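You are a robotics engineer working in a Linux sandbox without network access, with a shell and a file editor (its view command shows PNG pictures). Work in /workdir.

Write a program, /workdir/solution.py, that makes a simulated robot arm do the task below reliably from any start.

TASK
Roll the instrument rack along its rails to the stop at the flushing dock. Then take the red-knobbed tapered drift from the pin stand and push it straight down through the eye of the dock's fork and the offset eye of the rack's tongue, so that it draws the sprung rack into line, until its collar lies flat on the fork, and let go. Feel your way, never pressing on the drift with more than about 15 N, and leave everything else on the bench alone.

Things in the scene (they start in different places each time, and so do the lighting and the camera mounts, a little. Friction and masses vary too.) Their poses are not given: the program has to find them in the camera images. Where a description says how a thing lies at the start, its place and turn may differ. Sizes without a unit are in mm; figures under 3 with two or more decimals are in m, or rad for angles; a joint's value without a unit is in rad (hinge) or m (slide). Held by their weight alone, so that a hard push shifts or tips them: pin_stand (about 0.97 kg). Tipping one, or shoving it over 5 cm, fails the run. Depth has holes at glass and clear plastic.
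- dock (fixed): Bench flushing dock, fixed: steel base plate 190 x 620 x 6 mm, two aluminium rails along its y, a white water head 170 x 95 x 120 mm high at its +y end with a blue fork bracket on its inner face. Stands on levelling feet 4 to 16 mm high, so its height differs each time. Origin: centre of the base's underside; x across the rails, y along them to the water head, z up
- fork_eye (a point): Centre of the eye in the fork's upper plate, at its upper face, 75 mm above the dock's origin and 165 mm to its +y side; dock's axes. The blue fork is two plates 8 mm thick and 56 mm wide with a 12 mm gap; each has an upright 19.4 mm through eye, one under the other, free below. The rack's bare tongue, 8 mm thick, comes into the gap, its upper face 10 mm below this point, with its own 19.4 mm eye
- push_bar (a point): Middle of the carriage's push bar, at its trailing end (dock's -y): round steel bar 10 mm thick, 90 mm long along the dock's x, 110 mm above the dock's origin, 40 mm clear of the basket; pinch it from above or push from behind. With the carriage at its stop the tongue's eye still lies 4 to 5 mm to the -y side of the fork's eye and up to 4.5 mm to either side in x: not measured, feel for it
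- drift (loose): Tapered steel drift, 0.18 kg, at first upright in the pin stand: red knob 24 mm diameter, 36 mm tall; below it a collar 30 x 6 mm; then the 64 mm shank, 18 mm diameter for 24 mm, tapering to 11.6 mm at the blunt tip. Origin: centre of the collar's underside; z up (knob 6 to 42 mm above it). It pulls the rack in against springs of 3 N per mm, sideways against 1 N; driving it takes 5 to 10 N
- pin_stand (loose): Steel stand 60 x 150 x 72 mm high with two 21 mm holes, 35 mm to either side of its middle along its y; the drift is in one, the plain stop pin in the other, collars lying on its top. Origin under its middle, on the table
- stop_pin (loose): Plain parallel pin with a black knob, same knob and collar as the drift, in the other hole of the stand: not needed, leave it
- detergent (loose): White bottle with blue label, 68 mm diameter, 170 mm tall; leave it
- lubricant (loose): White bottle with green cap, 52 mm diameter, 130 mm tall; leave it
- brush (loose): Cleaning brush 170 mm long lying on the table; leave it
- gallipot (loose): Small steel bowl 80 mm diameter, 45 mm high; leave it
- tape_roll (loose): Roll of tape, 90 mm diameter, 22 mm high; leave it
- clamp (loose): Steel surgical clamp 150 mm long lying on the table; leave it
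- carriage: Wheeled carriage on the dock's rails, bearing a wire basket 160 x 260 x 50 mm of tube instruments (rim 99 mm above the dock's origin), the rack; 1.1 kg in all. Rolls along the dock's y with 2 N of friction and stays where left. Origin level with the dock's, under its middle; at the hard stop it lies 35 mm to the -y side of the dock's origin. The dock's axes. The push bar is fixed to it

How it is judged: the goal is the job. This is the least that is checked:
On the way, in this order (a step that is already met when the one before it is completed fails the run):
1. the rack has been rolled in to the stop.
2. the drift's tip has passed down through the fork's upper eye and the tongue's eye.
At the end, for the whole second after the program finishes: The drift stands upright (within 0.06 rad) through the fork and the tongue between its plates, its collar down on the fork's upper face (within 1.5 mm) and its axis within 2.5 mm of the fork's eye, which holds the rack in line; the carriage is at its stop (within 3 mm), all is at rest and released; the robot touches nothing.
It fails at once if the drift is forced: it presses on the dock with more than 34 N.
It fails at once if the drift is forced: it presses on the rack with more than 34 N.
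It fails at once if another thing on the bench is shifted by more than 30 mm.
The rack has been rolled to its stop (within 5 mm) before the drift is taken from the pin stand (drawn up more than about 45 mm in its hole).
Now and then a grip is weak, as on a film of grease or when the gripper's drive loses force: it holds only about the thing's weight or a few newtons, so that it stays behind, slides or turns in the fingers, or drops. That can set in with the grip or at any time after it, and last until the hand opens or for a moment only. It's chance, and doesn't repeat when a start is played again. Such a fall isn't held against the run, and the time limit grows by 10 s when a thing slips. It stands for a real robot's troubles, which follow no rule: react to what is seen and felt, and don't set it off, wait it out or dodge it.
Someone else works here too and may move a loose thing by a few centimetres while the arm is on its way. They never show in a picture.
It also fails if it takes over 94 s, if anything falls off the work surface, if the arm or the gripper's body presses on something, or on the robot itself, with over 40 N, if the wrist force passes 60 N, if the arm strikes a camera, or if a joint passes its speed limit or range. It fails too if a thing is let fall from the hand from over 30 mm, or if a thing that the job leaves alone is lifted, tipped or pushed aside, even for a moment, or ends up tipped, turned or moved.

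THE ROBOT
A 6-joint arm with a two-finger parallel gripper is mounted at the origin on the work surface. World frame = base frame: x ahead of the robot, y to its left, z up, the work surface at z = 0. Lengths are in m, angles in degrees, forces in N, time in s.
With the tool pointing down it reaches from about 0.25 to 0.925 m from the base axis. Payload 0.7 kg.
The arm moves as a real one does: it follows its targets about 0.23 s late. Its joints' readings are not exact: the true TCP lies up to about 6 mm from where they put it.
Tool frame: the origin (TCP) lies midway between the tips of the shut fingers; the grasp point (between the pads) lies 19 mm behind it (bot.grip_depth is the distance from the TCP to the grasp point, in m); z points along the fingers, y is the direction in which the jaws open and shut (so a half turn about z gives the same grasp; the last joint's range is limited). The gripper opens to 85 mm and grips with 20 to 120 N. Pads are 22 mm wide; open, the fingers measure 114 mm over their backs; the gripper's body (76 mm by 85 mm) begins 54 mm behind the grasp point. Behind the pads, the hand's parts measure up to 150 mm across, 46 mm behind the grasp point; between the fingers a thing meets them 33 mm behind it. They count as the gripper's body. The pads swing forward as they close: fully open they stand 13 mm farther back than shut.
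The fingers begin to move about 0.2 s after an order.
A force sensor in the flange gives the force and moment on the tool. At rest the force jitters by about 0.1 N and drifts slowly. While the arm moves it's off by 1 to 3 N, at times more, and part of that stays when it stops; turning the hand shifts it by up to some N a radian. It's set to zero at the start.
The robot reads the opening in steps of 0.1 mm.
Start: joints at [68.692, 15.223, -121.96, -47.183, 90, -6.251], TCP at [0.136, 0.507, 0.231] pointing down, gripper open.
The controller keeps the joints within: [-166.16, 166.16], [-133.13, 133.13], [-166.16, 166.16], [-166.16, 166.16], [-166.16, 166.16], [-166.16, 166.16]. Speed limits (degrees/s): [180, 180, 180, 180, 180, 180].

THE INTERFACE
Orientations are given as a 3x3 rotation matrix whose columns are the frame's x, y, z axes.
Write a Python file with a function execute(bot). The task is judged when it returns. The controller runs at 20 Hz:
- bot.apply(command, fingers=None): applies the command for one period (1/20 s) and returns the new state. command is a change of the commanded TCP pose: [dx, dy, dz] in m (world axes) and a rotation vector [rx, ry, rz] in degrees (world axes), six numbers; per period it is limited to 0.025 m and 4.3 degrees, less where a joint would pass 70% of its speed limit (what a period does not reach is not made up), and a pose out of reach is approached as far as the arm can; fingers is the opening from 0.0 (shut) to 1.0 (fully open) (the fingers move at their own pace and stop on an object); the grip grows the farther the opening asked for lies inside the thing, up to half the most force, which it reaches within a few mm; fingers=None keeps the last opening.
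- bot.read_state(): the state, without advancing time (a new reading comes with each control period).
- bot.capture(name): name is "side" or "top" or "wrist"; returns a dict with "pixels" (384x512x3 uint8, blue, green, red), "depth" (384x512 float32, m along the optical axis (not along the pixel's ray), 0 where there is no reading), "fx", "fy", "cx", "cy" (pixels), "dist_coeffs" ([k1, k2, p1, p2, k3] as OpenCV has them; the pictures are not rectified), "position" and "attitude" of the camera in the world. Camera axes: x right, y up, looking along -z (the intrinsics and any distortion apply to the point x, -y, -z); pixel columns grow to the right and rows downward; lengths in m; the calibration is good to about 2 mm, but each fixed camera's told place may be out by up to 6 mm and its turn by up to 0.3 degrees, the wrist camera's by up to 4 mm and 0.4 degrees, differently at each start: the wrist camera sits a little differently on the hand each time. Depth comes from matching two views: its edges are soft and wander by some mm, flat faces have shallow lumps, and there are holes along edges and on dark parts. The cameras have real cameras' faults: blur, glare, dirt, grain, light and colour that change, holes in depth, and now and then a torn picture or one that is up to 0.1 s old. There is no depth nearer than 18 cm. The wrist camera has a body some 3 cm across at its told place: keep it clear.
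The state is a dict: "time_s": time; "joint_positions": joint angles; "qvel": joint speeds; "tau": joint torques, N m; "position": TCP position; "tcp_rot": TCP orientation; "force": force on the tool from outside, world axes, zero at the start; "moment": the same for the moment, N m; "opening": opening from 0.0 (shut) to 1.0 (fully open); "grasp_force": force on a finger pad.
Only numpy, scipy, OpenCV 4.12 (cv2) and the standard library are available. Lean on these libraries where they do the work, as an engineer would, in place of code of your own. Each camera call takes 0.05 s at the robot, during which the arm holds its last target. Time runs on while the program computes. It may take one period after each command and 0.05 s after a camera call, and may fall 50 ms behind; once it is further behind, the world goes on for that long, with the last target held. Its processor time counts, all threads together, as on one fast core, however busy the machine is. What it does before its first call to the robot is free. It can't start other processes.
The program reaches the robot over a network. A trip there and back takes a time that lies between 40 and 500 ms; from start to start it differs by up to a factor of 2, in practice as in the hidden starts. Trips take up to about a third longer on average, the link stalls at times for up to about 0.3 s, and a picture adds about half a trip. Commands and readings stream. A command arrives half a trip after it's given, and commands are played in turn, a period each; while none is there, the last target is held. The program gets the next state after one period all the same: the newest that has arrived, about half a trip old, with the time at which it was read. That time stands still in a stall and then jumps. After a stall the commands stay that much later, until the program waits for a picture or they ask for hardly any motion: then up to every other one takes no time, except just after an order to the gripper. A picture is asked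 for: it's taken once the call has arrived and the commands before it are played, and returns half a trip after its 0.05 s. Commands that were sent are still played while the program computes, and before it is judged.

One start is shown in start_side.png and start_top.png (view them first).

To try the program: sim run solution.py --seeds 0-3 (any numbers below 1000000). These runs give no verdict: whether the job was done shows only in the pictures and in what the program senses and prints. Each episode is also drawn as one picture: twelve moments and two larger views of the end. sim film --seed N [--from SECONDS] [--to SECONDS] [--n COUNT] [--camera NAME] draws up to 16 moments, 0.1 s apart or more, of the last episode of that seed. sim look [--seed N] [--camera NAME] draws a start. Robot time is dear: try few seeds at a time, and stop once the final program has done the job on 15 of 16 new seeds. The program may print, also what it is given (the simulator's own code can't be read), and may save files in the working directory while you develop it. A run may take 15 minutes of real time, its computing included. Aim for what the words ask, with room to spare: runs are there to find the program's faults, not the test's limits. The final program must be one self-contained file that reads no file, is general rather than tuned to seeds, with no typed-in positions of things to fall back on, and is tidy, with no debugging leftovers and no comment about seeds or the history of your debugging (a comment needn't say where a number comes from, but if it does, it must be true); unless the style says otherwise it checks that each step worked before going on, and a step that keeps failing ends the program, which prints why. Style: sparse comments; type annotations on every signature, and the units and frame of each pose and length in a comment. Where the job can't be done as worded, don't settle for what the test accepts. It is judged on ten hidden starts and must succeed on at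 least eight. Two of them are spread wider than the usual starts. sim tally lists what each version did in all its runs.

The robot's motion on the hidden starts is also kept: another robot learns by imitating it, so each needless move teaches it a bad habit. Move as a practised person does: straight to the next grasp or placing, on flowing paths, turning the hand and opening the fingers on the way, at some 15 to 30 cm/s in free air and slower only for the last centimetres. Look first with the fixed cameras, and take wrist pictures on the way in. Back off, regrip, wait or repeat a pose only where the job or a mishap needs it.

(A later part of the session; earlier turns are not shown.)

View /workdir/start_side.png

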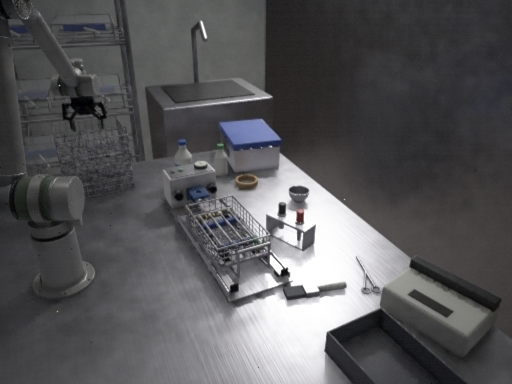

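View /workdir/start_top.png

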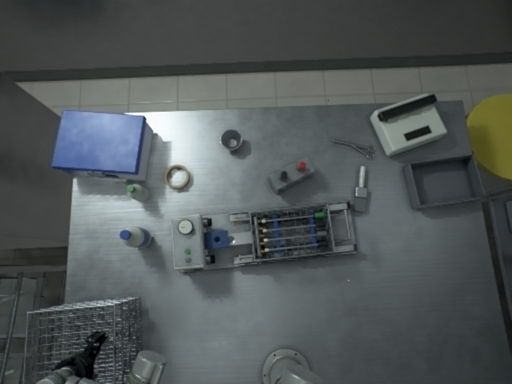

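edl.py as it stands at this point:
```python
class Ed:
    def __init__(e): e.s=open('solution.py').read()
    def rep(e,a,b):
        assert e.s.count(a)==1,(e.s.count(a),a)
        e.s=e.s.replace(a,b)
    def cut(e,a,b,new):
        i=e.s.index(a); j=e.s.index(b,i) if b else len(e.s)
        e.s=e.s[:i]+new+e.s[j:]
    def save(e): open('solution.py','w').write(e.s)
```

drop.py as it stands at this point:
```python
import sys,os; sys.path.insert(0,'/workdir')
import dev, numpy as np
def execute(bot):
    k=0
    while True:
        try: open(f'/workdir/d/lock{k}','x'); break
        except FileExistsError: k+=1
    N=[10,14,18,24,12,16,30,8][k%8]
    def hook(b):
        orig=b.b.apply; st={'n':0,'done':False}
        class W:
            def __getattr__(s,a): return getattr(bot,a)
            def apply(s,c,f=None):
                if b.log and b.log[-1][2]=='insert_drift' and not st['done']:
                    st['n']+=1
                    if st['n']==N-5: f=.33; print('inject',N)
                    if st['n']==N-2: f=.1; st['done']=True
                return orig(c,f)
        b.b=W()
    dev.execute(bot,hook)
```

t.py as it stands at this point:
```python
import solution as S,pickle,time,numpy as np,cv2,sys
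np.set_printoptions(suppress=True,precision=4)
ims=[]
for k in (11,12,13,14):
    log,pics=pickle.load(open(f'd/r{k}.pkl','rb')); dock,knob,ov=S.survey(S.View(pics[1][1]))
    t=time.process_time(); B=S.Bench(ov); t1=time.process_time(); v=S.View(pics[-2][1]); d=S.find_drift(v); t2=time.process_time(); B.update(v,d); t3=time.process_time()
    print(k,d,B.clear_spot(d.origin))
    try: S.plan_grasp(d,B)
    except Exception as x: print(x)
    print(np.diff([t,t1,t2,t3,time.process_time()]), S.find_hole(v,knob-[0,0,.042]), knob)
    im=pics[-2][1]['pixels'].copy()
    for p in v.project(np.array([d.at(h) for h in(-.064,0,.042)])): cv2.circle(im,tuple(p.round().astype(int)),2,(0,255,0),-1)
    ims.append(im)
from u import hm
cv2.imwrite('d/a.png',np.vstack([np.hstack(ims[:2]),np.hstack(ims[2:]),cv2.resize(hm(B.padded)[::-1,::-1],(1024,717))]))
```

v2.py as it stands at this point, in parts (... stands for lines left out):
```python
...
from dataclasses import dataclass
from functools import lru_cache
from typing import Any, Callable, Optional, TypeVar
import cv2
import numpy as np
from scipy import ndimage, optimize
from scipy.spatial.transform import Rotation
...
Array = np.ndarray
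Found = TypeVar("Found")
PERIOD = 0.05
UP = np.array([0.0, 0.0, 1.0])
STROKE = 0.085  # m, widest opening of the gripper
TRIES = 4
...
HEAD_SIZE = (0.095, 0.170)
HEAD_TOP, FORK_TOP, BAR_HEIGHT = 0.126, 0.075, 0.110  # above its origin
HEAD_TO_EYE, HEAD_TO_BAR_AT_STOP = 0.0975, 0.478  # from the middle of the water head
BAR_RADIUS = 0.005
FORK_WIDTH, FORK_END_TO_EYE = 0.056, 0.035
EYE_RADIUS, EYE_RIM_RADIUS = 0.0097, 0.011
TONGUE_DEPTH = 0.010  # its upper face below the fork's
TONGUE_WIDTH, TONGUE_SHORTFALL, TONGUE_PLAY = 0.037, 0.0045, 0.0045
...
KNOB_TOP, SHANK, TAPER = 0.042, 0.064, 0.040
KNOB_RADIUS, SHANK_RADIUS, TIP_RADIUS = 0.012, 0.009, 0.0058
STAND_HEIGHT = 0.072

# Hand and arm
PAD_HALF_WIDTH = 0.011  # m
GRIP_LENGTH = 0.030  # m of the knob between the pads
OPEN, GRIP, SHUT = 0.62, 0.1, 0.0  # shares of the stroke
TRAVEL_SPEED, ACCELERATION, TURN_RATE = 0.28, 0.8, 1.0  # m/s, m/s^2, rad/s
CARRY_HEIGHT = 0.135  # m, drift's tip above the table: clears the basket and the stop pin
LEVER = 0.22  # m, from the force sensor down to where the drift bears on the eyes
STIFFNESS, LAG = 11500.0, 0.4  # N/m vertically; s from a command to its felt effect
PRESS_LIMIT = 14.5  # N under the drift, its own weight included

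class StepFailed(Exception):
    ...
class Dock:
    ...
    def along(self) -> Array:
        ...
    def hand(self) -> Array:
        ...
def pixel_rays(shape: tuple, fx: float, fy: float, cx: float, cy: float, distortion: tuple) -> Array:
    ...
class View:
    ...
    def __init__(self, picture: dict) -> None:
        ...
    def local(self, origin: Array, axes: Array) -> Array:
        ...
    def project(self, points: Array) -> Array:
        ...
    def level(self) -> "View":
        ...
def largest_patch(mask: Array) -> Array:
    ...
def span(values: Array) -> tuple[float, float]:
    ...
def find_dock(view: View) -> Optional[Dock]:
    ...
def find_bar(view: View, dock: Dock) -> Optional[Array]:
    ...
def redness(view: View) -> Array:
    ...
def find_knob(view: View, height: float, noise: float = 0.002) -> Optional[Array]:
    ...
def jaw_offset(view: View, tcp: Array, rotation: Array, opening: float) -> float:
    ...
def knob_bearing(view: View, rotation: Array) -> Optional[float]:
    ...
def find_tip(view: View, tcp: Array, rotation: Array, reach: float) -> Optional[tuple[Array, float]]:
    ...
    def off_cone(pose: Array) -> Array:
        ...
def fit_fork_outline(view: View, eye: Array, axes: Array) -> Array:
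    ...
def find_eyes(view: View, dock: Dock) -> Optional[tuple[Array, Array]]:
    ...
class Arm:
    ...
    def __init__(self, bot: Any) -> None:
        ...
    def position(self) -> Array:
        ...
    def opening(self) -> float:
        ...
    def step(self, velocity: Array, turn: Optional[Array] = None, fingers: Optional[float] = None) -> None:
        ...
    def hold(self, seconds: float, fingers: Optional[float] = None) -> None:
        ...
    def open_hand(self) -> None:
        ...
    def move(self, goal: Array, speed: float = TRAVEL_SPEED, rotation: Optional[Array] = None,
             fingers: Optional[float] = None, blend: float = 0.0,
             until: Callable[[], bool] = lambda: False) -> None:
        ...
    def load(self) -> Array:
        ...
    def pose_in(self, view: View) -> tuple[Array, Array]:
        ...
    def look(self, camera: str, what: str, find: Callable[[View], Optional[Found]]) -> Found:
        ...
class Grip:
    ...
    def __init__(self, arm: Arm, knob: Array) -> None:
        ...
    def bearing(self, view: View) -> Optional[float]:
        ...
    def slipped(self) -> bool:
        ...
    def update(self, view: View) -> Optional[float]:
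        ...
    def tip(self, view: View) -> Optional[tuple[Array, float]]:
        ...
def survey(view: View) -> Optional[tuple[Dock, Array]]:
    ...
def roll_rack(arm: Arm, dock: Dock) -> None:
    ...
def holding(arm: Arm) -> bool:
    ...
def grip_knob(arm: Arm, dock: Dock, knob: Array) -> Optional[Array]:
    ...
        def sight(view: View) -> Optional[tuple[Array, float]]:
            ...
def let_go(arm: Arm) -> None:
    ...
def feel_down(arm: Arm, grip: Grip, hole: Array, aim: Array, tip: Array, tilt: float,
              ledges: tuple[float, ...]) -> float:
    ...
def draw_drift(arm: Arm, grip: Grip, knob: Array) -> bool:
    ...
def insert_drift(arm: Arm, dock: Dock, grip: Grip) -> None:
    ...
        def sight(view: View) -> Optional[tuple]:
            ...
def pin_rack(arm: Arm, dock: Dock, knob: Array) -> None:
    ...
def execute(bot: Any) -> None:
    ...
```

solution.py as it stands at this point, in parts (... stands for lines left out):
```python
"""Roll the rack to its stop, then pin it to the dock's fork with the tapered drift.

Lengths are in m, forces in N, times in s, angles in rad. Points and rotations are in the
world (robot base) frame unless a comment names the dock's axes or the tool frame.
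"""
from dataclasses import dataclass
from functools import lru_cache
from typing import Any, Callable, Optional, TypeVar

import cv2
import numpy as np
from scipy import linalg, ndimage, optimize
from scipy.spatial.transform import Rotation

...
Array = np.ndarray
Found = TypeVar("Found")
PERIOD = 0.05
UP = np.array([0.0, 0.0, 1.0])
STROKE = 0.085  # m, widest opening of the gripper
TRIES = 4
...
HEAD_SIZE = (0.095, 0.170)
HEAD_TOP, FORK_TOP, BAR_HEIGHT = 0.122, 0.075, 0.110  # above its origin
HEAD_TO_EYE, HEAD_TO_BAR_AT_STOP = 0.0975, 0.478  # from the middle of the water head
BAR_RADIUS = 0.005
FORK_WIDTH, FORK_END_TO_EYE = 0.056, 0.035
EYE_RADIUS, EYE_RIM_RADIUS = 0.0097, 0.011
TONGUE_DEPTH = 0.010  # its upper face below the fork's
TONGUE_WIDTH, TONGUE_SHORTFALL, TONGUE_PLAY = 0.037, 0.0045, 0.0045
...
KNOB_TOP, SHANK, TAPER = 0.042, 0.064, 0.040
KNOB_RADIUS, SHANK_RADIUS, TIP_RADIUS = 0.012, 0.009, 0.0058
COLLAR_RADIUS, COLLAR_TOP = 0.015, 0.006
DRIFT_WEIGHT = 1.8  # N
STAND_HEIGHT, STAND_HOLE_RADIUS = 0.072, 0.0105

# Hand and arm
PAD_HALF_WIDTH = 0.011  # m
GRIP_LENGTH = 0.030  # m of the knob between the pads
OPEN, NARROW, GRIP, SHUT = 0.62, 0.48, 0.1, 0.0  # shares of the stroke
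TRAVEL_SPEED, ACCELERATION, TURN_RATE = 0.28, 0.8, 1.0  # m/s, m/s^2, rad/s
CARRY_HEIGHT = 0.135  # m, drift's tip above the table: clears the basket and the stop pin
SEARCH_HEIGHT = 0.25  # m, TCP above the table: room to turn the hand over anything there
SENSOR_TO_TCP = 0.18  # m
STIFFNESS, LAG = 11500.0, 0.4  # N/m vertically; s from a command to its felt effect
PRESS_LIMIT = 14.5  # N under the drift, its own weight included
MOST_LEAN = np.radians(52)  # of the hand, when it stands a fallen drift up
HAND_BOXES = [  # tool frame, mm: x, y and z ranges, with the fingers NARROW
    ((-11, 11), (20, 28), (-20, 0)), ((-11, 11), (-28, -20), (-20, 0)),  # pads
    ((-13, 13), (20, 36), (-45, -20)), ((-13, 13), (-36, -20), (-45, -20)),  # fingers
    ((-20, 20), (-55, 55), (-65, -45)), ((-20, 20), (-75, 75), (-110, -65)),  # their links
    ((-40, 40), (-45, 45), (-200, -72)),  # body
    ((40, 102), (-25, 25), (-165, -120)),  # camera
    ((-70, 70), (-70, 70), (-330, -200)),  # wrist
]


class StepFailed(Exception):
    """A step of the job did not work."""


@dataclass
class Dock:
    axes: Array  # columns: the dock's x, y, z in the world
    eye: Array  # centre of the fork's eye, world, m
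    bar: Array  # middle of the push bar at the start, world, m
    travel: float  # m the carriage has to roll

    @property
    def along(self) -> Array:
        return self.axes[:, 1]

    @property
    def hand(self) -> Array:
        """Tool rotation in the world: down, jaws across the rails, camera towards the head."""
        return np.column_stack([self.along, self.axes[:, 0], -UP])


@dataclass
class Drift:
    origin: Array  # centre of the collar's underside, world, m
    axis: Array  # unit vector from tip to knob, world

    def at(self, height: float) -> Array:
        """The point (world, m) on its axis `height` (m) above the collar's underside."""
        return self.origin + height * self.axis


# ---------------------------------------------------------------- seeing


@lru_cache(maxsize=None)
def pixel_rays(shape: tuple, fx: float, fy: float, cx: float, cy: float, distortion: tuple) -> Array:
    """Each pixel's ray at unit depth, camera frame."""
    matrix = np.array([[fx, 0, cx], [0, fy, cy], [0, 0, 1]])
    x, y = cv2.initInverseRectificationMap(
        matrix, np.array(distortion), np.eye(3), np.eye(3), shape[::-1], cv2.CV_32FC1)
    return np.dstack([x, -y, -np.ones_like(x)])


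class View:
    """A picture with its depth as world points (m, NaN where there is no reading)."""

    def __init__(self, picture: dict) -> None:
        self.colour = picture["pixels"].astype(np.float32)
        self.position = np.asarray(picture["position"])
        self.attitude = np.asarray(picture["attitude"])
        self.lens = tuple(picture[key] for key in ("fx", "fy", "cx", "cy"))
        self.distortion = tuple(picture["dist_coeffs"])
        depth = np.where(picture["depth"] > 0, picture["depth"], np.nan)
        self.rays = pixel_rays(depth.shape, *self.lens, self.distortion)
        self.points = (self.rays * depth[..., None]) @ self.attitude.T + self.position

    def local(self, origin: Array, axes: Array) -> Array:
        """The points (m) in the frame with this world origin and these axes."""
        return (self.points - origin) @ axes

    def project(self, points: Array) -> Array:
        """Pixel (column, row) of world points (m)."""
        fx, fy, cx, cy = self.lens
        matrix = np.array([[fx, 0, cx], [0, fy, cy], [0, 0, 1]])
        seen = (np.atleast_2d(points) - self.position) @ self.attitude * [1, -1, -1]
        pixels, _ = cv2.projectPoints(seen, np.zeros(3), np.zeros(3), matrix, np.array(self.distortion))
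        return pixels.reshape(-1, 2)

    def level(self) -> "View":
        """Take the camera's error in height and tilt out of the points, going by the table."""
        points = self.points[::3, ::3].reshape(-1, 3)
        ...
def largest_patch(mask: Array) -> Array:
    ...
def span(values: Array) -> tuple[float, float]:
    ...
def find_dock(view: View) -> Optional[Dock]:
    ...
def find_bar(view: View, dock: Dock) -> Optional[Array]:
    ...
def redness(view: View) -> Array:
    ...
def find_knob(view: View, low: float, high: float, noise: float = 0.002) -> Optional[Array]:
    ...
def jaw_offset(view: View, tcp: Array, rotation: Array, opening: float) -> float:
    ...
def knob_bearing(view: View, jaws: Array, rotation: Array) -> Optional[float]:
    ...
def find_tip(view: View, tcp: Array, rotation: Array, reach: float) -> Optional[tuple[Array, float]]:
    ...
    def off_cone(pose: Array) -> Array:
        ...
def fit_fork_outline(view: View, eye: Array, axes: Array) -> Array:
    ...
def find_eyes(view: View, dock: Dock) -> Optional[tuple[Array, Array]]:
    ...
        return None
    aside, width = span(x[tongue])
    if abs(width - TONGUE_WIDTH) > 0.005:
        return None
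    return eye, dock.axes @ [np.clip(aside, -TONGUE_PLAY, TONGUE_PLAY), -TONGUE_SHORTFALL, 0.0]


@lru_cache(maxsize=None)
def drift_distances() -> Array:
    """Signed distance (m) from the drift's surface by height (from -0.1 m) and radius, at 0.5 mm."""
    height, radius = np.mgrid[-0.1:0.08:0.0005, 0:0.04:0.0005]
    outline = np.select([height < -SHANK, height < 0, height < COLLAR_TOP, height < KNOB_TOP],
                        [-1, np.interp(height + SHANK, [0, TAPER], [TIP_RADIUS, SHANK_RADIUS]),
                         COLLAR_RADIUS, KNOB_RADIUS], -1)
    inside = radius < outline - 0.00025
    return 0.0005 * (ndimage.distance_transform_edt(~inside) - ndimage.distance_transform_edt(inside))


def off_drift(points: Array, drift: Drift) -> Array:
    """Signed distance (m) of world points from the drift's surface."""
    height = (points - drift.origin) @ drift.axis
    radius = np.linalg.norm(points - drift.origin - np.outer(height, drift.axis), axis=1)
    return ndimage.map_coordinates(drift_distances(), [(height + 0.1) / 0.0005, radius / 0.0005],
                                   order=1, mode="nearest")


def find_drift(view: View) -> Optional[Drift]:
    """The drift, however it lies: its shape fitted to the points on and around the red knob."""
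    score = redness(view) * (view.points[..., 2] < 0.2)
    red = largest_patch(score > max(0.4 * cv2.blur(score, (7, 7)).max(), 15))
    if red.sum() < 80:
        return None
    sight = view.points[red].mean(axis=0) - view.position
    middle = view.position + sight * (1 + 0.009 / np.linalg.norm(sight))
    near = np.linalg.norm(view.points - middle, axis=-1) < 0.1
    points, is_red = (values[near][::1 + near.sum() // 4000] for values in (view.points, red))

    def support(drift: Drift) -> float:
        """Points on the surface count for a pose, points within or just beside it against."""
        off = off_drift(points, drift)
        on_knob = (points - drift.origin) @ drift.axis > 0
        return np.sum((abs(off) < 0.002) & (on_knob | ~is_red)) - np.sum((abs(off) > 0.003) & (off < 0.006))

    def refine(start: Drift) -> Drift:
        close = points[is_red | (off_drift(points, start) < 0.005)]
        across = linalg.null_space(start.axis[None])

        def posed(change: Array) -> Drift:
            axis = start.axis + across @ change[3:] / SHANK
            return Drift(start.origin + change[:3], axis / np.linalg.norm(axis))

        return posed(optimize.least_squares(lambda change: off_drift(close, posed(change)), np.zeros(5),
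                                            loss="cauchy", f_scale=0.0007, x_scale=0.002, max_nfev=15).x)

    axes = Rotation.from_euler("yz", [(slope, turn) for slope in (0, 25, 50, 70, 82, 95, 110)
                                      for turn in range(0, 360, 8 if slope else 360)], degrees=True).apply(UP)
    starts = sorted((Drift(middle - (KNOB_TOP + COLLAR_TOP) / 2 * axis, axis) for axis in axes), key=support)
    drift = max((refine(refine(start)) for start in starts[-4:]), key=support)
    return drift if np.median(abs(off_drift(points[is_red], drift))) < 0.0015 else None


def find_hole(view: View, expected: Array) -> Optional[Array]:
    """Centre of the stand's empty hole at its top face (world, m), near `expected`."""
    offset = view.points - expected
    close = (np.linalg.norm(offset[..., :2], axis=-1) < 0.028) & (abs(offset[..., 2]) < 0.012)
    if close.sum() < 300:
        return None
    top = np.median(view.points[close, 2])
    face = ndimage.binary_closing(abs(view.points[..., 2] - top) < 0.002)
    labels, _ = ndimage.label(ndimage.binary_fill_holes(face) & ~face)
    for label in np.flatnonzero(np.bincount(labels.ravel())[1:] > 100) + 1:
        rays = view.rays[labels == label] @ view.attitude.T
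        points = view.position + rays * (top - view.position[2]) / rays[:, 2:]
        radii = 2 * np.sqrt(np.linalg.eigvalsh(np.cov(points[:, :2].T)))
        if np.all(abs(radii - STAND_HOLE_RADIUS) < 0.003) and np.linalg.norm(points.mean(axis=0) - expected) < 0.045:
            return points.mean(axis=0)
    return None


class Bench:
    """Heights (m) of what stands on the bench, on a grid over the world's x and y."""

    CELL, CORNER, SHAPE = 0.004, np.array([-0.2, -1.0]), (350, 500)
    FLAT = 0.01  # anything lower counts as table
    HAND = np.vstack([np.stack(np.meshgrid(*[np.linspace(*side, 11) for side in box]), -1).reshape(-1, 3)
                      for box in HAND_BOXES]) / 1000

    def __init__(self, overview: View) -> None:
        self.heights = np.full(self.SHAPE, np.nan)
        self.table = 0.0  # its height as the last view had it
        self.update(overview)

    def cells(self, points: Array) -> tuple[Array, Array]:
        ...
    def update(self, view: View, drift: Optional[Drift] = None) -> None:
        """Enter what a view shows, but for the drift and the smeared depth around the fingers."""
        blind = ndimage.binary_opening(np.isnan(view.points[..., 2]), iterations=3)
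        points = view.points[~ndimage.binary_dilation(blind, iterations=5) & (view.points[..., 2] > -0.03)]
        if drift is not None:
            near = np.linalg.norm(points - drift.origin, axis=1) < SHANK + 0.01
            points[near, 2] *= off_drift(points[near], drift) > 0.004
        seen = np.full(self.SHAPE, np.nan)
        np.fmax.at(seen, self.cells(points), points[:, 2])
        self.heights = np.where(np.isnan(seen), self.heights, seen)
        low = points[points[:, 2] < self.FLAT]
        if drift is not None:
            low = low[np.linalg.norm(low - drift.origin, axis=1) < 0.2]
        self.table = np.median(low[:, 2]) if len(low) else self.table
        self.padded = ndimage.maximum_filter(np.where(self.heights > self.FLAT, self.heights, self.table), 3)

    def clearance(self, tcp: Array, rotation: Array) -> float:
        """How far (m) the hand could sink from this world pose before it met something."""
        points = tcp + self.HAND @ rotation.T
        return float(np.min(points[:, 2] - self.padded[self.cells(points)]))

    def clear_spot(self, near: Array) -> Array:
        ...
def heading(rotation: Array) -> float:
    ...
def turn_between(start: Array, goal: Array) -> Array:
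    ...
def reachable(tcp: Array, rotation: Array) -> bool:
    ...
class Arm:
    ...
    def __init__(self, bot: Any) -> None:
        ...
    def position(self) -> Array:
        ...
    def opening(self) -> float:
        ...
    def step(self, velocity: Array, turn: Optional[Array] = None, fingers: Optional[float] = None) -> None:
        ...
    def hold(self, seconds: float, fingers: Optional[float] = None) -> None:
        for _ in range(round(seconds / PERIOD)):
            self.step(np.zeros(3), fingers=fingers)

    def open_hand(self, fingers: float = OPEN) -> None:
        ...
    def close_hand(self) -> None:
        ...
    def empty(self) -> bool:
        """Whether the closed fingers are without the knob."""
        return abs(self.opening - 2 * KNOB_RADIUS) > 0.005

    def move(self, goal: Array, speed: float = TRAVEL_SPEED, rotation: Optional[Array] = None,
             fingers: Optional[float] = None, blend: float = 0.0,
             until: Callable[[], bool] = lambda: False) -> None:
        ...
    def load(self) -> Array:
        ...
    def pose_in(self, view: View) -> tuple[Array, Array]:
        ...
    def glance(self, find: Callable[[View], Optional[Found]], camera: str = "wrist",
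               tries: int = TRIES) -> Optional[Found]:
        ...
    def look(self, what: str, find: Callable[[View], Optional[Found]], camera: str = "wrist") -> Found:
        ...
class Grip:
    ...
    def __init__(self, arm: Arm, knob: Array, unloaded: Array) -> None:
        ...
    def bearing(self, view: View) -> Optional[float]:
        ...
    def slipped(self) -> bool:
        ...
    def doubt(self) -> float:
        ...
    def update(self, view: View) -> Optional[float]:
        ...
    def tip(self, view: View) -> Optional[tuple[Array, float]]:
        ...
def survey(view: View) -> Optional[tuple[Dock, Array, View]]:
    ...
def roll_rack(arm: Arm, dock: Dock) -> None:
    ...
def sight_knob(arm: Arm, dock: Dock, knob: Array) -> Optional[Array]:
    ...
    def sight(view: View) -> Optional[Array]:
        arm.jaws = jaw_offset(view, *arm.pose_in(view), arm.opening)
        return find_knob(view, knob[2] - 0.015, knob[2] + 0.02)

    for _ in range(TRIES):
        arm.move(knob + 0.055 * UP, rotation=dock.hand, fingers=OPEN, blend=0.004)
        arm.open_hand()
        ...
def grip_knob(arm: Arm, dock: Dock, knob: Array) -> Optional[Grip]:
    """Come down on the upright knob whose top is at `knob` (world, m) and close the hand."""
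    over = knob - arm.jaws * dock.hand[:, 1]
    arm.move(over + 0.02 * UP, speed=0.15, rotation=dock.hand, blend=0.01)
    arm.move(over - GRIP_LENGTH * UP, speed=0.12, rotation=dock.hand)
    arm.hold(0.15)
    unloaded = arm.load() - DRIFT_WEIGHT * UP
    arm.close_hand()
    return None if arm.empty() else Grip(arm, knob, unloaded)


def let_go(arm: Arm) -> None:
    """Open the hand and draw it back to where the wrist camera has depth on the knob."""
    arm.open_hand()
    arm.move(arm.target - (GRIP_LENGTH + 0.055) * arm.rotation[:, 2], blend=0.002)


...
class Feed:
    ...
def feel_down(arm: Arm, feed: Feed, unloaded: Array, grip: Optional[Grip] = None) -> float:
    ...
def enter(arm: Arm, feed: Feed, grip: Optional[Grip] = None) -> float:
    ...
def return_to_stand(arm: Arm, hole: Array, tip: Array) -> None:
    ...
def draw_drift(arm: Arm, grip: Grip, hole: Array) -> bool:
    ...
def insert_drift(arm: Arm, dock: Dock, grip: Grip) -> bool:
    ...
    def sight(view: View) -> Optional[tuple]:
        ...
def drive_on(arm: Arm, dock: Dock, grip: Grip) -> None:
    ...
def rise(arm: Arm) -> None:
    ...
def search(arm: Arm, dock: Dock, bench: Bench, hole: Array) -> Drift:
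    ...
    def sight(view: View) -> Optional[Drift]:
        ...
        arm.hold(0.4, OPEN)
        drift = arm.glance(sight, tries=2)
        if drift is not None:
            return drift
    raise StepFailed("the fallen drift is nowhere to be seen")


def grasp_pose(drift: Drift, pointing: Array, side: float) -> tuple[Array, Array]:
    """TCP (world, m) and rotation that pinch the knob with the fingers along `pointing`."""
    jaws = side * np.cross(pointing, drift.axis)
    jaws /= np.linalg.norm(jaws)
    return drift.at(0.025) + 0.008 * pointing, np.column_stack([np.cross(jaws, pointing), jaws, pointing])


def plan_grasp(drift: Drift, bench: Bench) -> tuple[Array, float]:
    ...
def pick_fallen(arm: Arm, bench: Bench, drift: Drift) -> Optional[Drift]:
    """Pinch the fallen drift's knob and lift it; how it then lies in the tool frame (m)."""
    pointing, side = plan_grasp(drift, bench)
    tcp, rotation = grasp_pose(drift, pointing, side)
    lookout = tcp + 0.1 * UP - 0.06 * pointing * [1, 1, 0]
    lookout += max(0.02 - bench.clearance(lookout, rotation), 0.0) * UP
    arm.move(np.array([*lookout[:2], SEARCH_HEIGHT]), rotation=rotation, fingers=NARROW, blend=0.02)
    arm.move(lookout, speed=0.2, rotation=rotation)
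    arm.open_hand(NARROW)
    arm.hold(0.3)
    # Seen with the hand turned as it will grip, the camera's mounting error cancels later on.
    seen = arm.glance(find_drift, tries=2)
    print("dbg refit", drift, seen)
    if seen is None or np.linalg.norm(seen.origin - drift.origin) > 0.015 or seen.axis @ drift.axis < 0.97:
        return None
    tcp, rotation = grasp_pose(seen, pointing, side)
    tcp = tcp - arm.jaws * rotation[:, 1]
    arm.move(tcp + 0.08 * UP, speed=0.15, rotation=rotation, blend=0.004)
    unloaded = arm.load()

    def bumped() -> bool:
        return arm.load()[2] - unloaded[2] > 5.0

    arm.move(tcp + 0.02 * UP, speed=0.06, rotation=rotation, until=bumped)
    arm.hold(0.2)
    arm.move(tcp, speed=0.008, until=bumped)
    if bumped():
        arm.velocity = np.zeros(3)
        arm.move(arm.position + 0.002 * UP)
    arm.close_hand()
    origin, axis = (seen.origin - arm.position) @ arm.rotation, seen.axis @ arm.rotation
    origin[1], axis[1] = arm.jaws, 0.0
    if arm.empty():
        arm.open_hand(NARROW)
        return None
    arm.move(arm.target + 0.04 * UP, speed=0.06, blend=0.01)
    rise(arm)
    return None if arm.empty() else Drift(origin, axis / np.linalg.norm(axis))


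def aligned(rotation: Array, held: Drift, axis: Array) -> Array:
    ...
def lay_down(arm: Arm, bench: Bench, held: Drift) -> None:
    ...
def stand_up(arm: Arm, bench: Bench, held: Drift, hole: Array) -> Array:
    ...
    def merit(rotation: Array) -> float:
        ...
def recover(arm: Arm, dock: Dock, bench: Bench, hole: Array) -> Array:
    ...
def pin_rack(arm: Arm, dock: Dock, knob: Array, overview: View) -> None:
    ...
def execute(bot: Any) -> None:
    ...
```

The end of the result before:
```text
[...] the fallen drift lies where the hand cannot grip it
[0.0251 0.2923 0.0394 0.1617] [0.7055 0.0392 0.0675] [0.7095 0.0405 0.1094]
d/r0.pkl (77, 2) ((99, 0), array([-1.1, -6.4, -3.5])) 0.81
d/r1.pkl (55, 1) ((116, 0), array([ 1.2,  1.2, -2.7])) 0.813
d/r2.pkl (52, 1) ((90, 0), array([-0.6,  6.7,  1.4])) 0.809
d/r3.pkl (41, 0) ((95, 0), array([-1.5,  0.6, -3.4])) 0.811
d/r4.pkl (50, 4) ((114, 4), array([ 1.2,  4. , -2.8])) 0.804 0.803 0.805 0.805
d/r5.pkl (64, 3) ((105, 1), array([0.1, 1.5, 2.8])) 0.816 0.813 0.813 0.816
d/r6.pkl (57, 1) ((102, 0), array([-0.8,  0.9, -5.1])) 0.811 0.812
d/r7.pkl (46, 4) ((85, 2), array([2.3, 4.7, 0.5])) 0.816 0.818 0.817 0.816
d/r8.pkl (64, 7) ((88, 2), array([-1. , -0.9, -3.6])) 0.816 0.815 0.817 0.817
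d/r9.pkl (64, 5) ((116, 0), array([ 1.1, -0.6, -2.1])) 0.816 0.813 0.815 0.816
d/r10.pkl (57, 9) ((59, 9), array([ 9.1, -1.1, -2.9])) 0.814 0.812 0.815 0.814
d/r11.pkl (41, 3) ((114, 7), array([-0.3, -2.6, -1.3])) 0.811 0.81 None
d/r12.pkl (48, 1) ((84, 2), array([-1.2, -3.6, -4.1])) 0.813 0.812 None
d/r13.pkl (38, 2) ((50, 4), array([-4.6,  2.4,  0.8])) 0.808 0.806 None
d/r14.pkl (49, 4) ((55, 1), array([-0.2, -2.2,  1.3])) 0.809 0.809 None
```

```bash
cd /workdir; python3 - <<'E'
from edl import Ed
e=Ed()
e.cut('    axes = Rotation.from_euler("yz", [(slope','def find_hole','''    def best_start(first_turn: int) -> Drift:
        angles = [(slope, first_turn + turn) for slope in (0, 25, 50, 70, 82, 95, 110) for turn in range(0, 48, 8)]
        axes = Rotation.from_euler("yz", angles, degrees=True).apply(UP)
        return max((Drift(middle - (KNOB_TOP + COLLAR_TOP) / 2 * axis, axis) for axis in axes), key=support)

    drift = refine(max((refine(refine(best_start(turn))) for turn in range(0, 360, 45)), key=support))
    return drift if np.median(abs(off_drift(points[is_red], drift))) < 0.0015 else None


''')
e.rep('near.sum() // 4000','near.sum() // 3000')
e.rep('''        """Points on the surface count for a pose, points within or just beside it against."""
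''','''        """Points on the surface count for a pose; against it, those in, just beside or seen through it."""
''')
e.rep('''        return np.sum((abs(off) < 0.002) & (on_knob | ~is_red)) - np.sum((abs(off) > 0.003) & (off < 0.006))
''','''        axis = drift.origin + np.outer(np.linspace(0.005 - SHANK, 0, 12), drift.axis)
        column, row = np.clip(view.project(axis), 0, np.array(red.shape[::-1]) - 1).astype(int).T
        beyond = (np.linalg.norm(view.points[row, column] - view.position, axis=1)
                  > np.linalg.norm(axis - view.position, axis=1))
        score = np.sum((abs(off) < 0.002) & (on_knob | ~is_red)) - np.sum((abs(off) > 0.003) & (off < 0.006))
        return score - beyond.mean() * is_red.sum()
''')
e.save()
E
python3 t.py; python3 - <<'E'
import solution as S,pickle,numpy as np
from scipy.spatial.transform import Rotation
np.set_printoptions(suppress=True,precision=1,linewidth=200)
for k in (12,13,14):
    log,pics=pickle.load(open(f'd/r{k}.pkl','rb')); dock,knob,ov=S.survey(S.View(pics[1][1])); B=S.Bench(ov); v=S.View(pics[-2][1]); d=S.find_drift(v); B.update(v,d)
    for h in (.025,-.013,-.03):
      o=[]
      for lean in (0,12,24,34,42):
        for turn in range(0,360,10 if lean else 360):
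          p=Rotation.from_euler('yz',[lean,turn],degrees=True).apply(-S.UP)
          for side in (-1,1):
            t,R=S.grasp_pose(d,p,side); t=t+(h-.025)*d.axis
            if not S.reachable(t,R): continue
            P=t+B.HAND@R.T; c=(P[:,2]-B.padded[B.cells(P)]).reshape(len(S.HAND_BOXES),-1).min(1)*1e3; o.append((c.min(),lean,turn,side,c))
      print(k,h,max(o,key=lambda x:x[0]))
E
```

```text
11 Drift(origin=array([0.681 , 0.1983, 0.0094]), axis=array([-0.0462,  0.988 ,  0.1473])) [ 0.384  -0.416  -0.0042]
dbg grasp (np.float64(0.7395053649184955), 0.002624038790400688, array([-0.    , -0.6691, -0.7431]), -1)
[0.0327 0.6273 0.0838 0.2615] [0.7021 0.0841 0.0676] [0.7048 0.085  0.1114]
12 Drift(origin=array([0.6319, 0.0964, 0.0088]), axis=array([0.9892, 0.1461, 0.0113])) [ 0.32   -0.412  -0.0062]
the fallen drift lies where the hand cannot grip it
[0.034  0.6833 0.0413 0.1774] [0.6607 0.0343 0.0664] [0.6649 0.0361 0.1136]
13 Drift(origin=array([0.624 , 0.0491, 0.0113]), axis=array([ 0.8389, -0.5281,  0.132 ])) [ 0.376  -0.44   -0.0032]
the fallen drift lies where the hand cannot grip it
[0.0305 1.1689 0.0421 0.1838] [0.7042 0.048  0.0682] [0.7125 0.0448 0.1101]
14 Drift(origin=array([0.4319, 0.1771, 0.0805]), axis=array([-0.97  ,  0.2221,  0.0992])) [ 0.304 -0.424  0.   ]
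the fallen drift lies where the hand cannot grip it
[0.0341 0.549  0.0386 0.1448] [0.7055 0.0392 0.0675] [0.7095 0.0405 0.1094]
12 0.025 (np.float64(-51.22348698067775), 42, 100, 1, array([-51.2,  -9.6, -22.6,  -0.1,   5.6,   7.1,  32. ,  44. ,  50.5]))
12 -0.013 (np.float64(-51.269716630289814), 42, 110, 1, array([-51.3, -10.8,  35.6,  -1.4,   3.9,   5.5, -14.8,  85.8, -39.3]))
12 -0.03 (np.float64(-8.24770052289186), 34, 90, 1, array([18.4, -8.2, 34.9,  3.8,  0.2, 19. , -6. , 87. ,  0.5]))
13 0.025 (np.float64(-45.88921165682726), 42, 260, 1, array([ -7.9, -45.9,   1.4, -24. ,  -2.1, -11.3,   2. ,  70.9,  17.4]))
13 -0.013 (np.float64(-25.08468941419593), 42, 300, 1, array([-10.7,   9.7,  -0.3,  23.5, -25.1,  -8.8, -24.8,   4.5,  89.6]))
13 -0.03 (np.float64(-59.52668364389542), 34, 70, -1, array([-12.7, -59. ,  -0.8, -38.2, -59.2, -55.8, -59.5,  17.9,  70.8]))
14 0.025 (np.float64(-23.83724230397216), 24, 80, -1, array([-23.5, -13. ,  -4.7,   0.1,  13.1, -23.8,  41.6,  94.1,  80.8]))
14 -0.013 (np.float64(-26.454302915976502), 42, 30, -1, array([-26.5, -25.2, -13.9, -16.3, -10. , -23.4,  16.5,  87.1,  59.3]))
14 -0.03 (np.float64(-25.818055559848563), 34, 50, -1, array([-25.8, -23.3, -11.4, -15. ,  -1.8, -23.8,  27.6,  90.8,  57.4]))
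```

```bash
cd /workdir; python3 - <<'E'
from edl import Ed
e=Ed()
e.rep('OPEN, NARROW, GRIP, SHUT = 0.62, 0.48, 0.1, 0.0','OPEN, GRIP, SHUT = 0.62, 0.1, 0.0')
e.cut('HAND_BOXES =','\n\nclass StepFailed','')
e.rep('''        self.rays = pixel_rays''','''        self.depth = depth
        self.rays = pixel_rays''')
e.rep('''class Bench:''','''@lru_cache(maxsize=None)
def hand_points(opening: float) -> Array:
    """Points (tool frame, m) filling the hand and wrist, the fingers `opening` (m) apart."""
    pad = 500 * opening
    boxes = [  # mm, one half of the hand: x, y and z ranges
        ((-11, 11), (pad, pad + 7), (-20, -1)),  # pad
        ((-12, 12), (pad, pad + 14), (-45, -20)),  # finger
        ((-18, 18), (0, pad + 28), (-65, -48)),  # its links
        ((-20, 20), (0, pad + 45), (-110, -65)),
        ((-40, 40), (0, 44), (-200, -72)),  # body
        ((40, 102), (0, 25), (-165, -120)),  # camera
        ((-70, 70), (0, 70), (-330, -200)),  # wrist
    ]
    half = np.vstack([np.stack(np.meshgrid(*map(np.linspace, *np.transpose(box), (12, 7, 7))), -1).reshape(-1, 3)
                      for box in boxes])
    return np.vstack([half, half * [1, -1, 1]]) / 1000


class Bench:''')
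e.cut('    CELL, CORNER','    def __init__(self, overview','''    CELL, CORNER, SHAPE = 0.0025, np.array([-0.1, -0.9]), (480, 720)
    FLAT = 0.01  # anything lower counts as table

''')
e.rep('''smeared depth around the fingers."""''','''depth smeared around fingers and edges."""''')
e.rep('''        points = view.points[~ndimage.binary_dilation(blind, iterations=5) & (view.points[..., 2] > -0.03)]
''','''        sharp = view.depth < 1.015 * ndimage.minimum_filter(np.nan_to_num(view.depth, nan=np.inf), 3)
        points = view.points[sharp & ~ndimage.binary_dilation(blind, iterations=5) & (view.points[..., 2] > -0.03)]
''')
e.rep('def clearance(self, tcp: Array, rotation: Array)','def clearance(self, tcp: Array, rotation: Array, opening: float = 0.04)')
e.rep('self.HAND @','hand_points(opening) @')
e.rep('''        """Whether the closed fingers are without the knob."""
        return abs(self.opening - 2 * KNOB_RADIUS) > 0.005''','''        """Whether the fingers have closed on nothing."""
        return self.opening < 0.013''')
e.rep('return None if arm.empty() else Grip(arm, knob, unloaded)','return Grip(arm, knob, unloaded) if abs(arm.opening - 2 * KNOB_RADIUS) < 0.004 else None')
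e.cut('def grasp_pose','    lookout = tcp + 0.1','''@dataclass
class Pinch:
    height: float  # m along the drift from its collar's underside
    opening: float  # m between the pads on the way down
    pointing: Array  # along the fingers, world
    side: int  # which way round the hand is

    def pose(self, drift: Drift) -> tuple[Array, Array]:
        """TCP (world, m) and rotation."""
        jaws = self.side * np.cross(self.pointing, drift.axis)
        jaws /= np.linalg.norm(jaws)
        rotation = np.column_stack([np.cross(jaws, self.pointing), jaws, self.pointing])
        return drift.at(self.height) + 0.007 * self.pointing, rotation


def plan_pinch(drift: Drift, bench: Bench) -> Pinch:
    """The free pinch whose fingers lie most nearly along the drift."""
    angles = [(lean, turn) for lean in (0, 12, 24, 34, 42) for turn in range(0, 360, 10 if lean else 360)]
    best, least = None, np.inf
    for pointing in Rotation.from_euler("yz", angles, degrees=True).apply(-UP):
        skew = np.arccos(np.clip(-pointing @ drift.axis, -1, 1))
        places = [(0.025, 0.042), (0.025, 0.033), (0.036, 0.033)] if skew > 0.1 else []
        places += [(-0.016, 0.027), (-0.03, 0.026)] if skew > 1.3 else []
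        for (height, opening), side in product(places, (-1, 1)):
            pinch = Pinch(height, opening, pointing, side)
            tcp, rotation = pinch.pose(drift)
            # Beyond MOST_LEAN the drift has to be laid down again, and an upright hand is best for that.
            cost = (skew if skew < MOST_LEAN else 3 + pointing[2]) + abs(rotation[2, 1]) - 10 * opening
            if cost < least and reachable(tcp, rotation):
                room = bench.clearance(tcp, rotation, opening)
                cost += 400 * max(0.001 - room, 0.0)
                if cost < least and room > -0.003:
                    best, least = pinch, cost
    if best is None:
        raise StepFailed("the fallen drift lies where the hand cannot grip it")
    print("dbg grasp", best, least)
    return best


def pick_fallen(arm: Arm, bench: Bench, drift: Drift) -> Optional[Drift]:
    """Pinch the fallen drift and lift it; how it then lies in the tool frame (m)."""
    pinch = plan_pinch(drift, bench)
    fingers = pinch.opening / STROKE
    tcp, rotation = pinch.pose(drift)
''')
e.rep('0.06 * pointing *','0.06 * pinch.pointing *')
e.rep('fingers=NARROW','fingers=fingers')
e.rep('''    arm.open_hand(NARROW)
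    arm.hold(0.3)''','''    arm.open_hand(fingers)
    arm.hold(0.3)''')
e.rep('grasp_pose(seen, pointing, side)','pinch.pose(seen)')
e.rep('''        arm.open_hand(NARROW)
        return None''','''        arm.open_hand(fingers)
        return None''')
e.rep('arm.open_hand(NARROW)','arm.open_hand()')
e.rep('from typing','from itertools import product\nfrom typing')
e.save()
E
sed -i 's/plan_grasp/plan_pinch/' t.py; python3 t.py
```

```text
11 Drift(origin=array([0.681 , 0.1983, 0.0094]), axis=array([-0.0462,  0.988 ,  0.1473])) [ 0.3925 -0.42   -0.0043]
dbg grasp Pinch(height=0.025, opening=0.042, pointing=array([-0.    , -0.6691, -0.7431]), side=-1) 0.31950536491849546
[0.0491 0.7134 0.1105 0.1812] [0.7021 0.0841 0.0676] [0.7048 0.085  0.1114]
12 Drift(origin=array([0.6319, 0.0964, 0.0088]), axis=array([0.9892, 0.1461, 0.0113])) [ 0.32   -0.4125 -0.0062]
dbg grasp Pinch(height=-0.03, opening=0.026, pointing=array([-0.    , -0.4067, -0.9135]), side=1) 2.464391736331164
[0.0381 0.616  0.0541 0.6126] [0.6607 0.0343 0.0664] [0.6649 0.0361 0.1136]
13 Drift(origin=array([0.624 , 0.0491, 0.0113]), axis=array([ 0.8389, -0.5281,  0.132 ])) [ 0.32   -0.41   -0.0033]
dbg grasp Pinch(height=0.025, opening=0.033, pointing=array([ 0.1391,  0.3822, -0.9135]), side=1) 2.786930176570523
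[0.041  0.6036 0.0532 0.5913] [0.7042 0.048  0.0682] [0.7125 0.0448 0.1101]
14 Drift(origin=array([0.4319, 0.1771, 0.0805]), axis=array([-0.97  ,  0.2221,  0.0992])) [ 0.305  -0.4225  0.    ]
the fallen drift lies where the hand cannot grip it
[0.0394 0.6543 0.0568 0.6064] [0.7055 0.0392 0.0675] [0.7095 0.0405 0.1094]
```

```bash
cd /workdir; rm d/lock*; sim run drop.py --seeds 12-15 | grep -v "drawn\|dbg slide"
```

```text
seed 12: ran (17.4 s, 1.18 s of it while the program computed)
  peaks (forces smoothed over 0.04 s; joint_speed as a share of its limit): {'wrist_N': 15.55, 'joint_speed': 0.3}
  printed:
    dbg moved [ 0.0017 -0.0027 -0.0043] 0.001
    inject 24
    the drift is not where it should be; looking for it
    dbg found Drift(origin=array([0.44885397, 0.1806444 , 0.08281061]), axis=array([-0.970967  , -0.10619888,  0.21434756])) 15.1167
    stopped: the fallen drift lies where the hand cannot grip it
    log 15 pics 7
seed 13: ran (58.2 s, 1.42 s of it while the program computed)
  peaks (forces smoothed over 0.04 s; joint_speed as a share of its limit): {'wrist_N': 14.24, 'joint_speed': 0.56}
  printed:
    dbg moved [-0.     -0.0019 -0.0028] 0.0033
    inject 14
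    the drift is not where it should be; looking for it
    dbg found Drift(origin=array([0.67393618, 0.2022642 , 0.0093311 ]), axis=array([0.31780206, 0.93645015, 0.14853609])) 15.4333
    dbg grasp Pinch(height=0.025, opening=0.042, pointing=array([-0.19125524, -0.52546944, -0.82903757]), side=1) 0.4249043097965338
    dbg refit Drift(origin=array([0.67393618, 0.2022642 , 0.0093311 ]), axis=array([0.31780206, 0.93645015, 0.14853609])) Drift(origin=array([0.67507634, 0.20052697, 0.0107638 ]), axis=array([0.3039125 , 0.94260522, 0.13832059]))
    dbg hole [0.70452878 0.08241848 0.06816042] None 1.02 [-0.00287673 -0.00487819 -0.08474828]
    dbg stand 0.04290034889439366
    dbg moved [-0.0017  0.0005 -0.    ] 0.0032
    dbg eyes [0.4937 0.2251 0.0858] [ 0.0016 -0.0045  0.    ] [-0.0012  0.0032  0.0793] -0.004
    dbg depth 0.06403352041403491
    dbg final [0.0002 0.0002 0.0001]
    done: the rack is at its stop and the drift's collar is down on the fork
    drive 29.0-55.4 maxFz 16.5 maxFxy 7.9 min grasp 0
    log 18 pics 17
seed 14: ran (17.49 s, 1.52 s of it while the program computed)
  peaks (forces smoothed over 0.04 s; joint_speed as a share of its limit): {'wrist_N': 17.43, 'joint_speed': 0.29}
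  printed:
    dbg moved [-0.0011 -0.0037 -0.003 ] 0.0018
    inject 18
    the drift is not where it should be; looking for it
    dbg found Drift(origin=array([0.45453317, 0.06176568, 0.07276735]), axis=array([-0.98083845, -0.11539392,  0.15697191])) 15.075
    stopped: the fallen drift lies where the hand cannot grip it
    log 16 pics 7
seed 15: ran (56.72 s, 1.86 s of it while the program computed)
  peaks (forces smoothed over 0.04 s; joint_speed as a share of its limit): {'wrist_N': 18.03, 'joint_speed': 0.37}
  printed:
    dbg moved [-0.0035  0.0009 -0.0005] -0.0025
    inject 10
    the drift is not where it should be; looking for it
    dbg found Drift(origin=array([0.61856034, 0.13323073, 0.0106828 ]), axis=array([-0.593237  ,  0.79064792,  0.15147844])) 15.225
    dbg grasp Pinch(height=0.025, opening=0.033, pointing=array([ 0.09710283, -0.55069751, -0.82903757]), side=-1) 1.1853759735061558
    dbg refit Drift(origin=array([0.61856034, 0.13323073, 0.0106828 ]), axis=array([-0.593237  ,  0.79064792,  0.15147844])) Drift(origin=array([0.62473478, 0.13638373, 0.01100304]), axis=array([-0.58253273,  0.79864417,  0.15107316]))
    dbg hole [0.70790934 0.04735727 0.06885191] [0.71297489 0.044535   0.06930084] 1.02 [ 0.00422645 -0.00323829 -0.08485998]
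    dbg stand 0.043427620387532465
    dbg moved [-0.0052  0.0021 -0.0001] -0.0022
    dbg eyes [0.4642 0.1878 0.0774] [-0.0035 -0.0045  0.    ] [-0.0022 -0.0028  0.0773] -0.03
    dbg depth 0.06391209600484622
    dbg final [0.001  0.0008 0.0002]
    done: the rack is at its stop and the drift's collar is down on the fork
    drive 29.5-53.9 maxFz 16.5 maxFxy 5.8 min grasp 0
    log 17 pics 16
4 run
```

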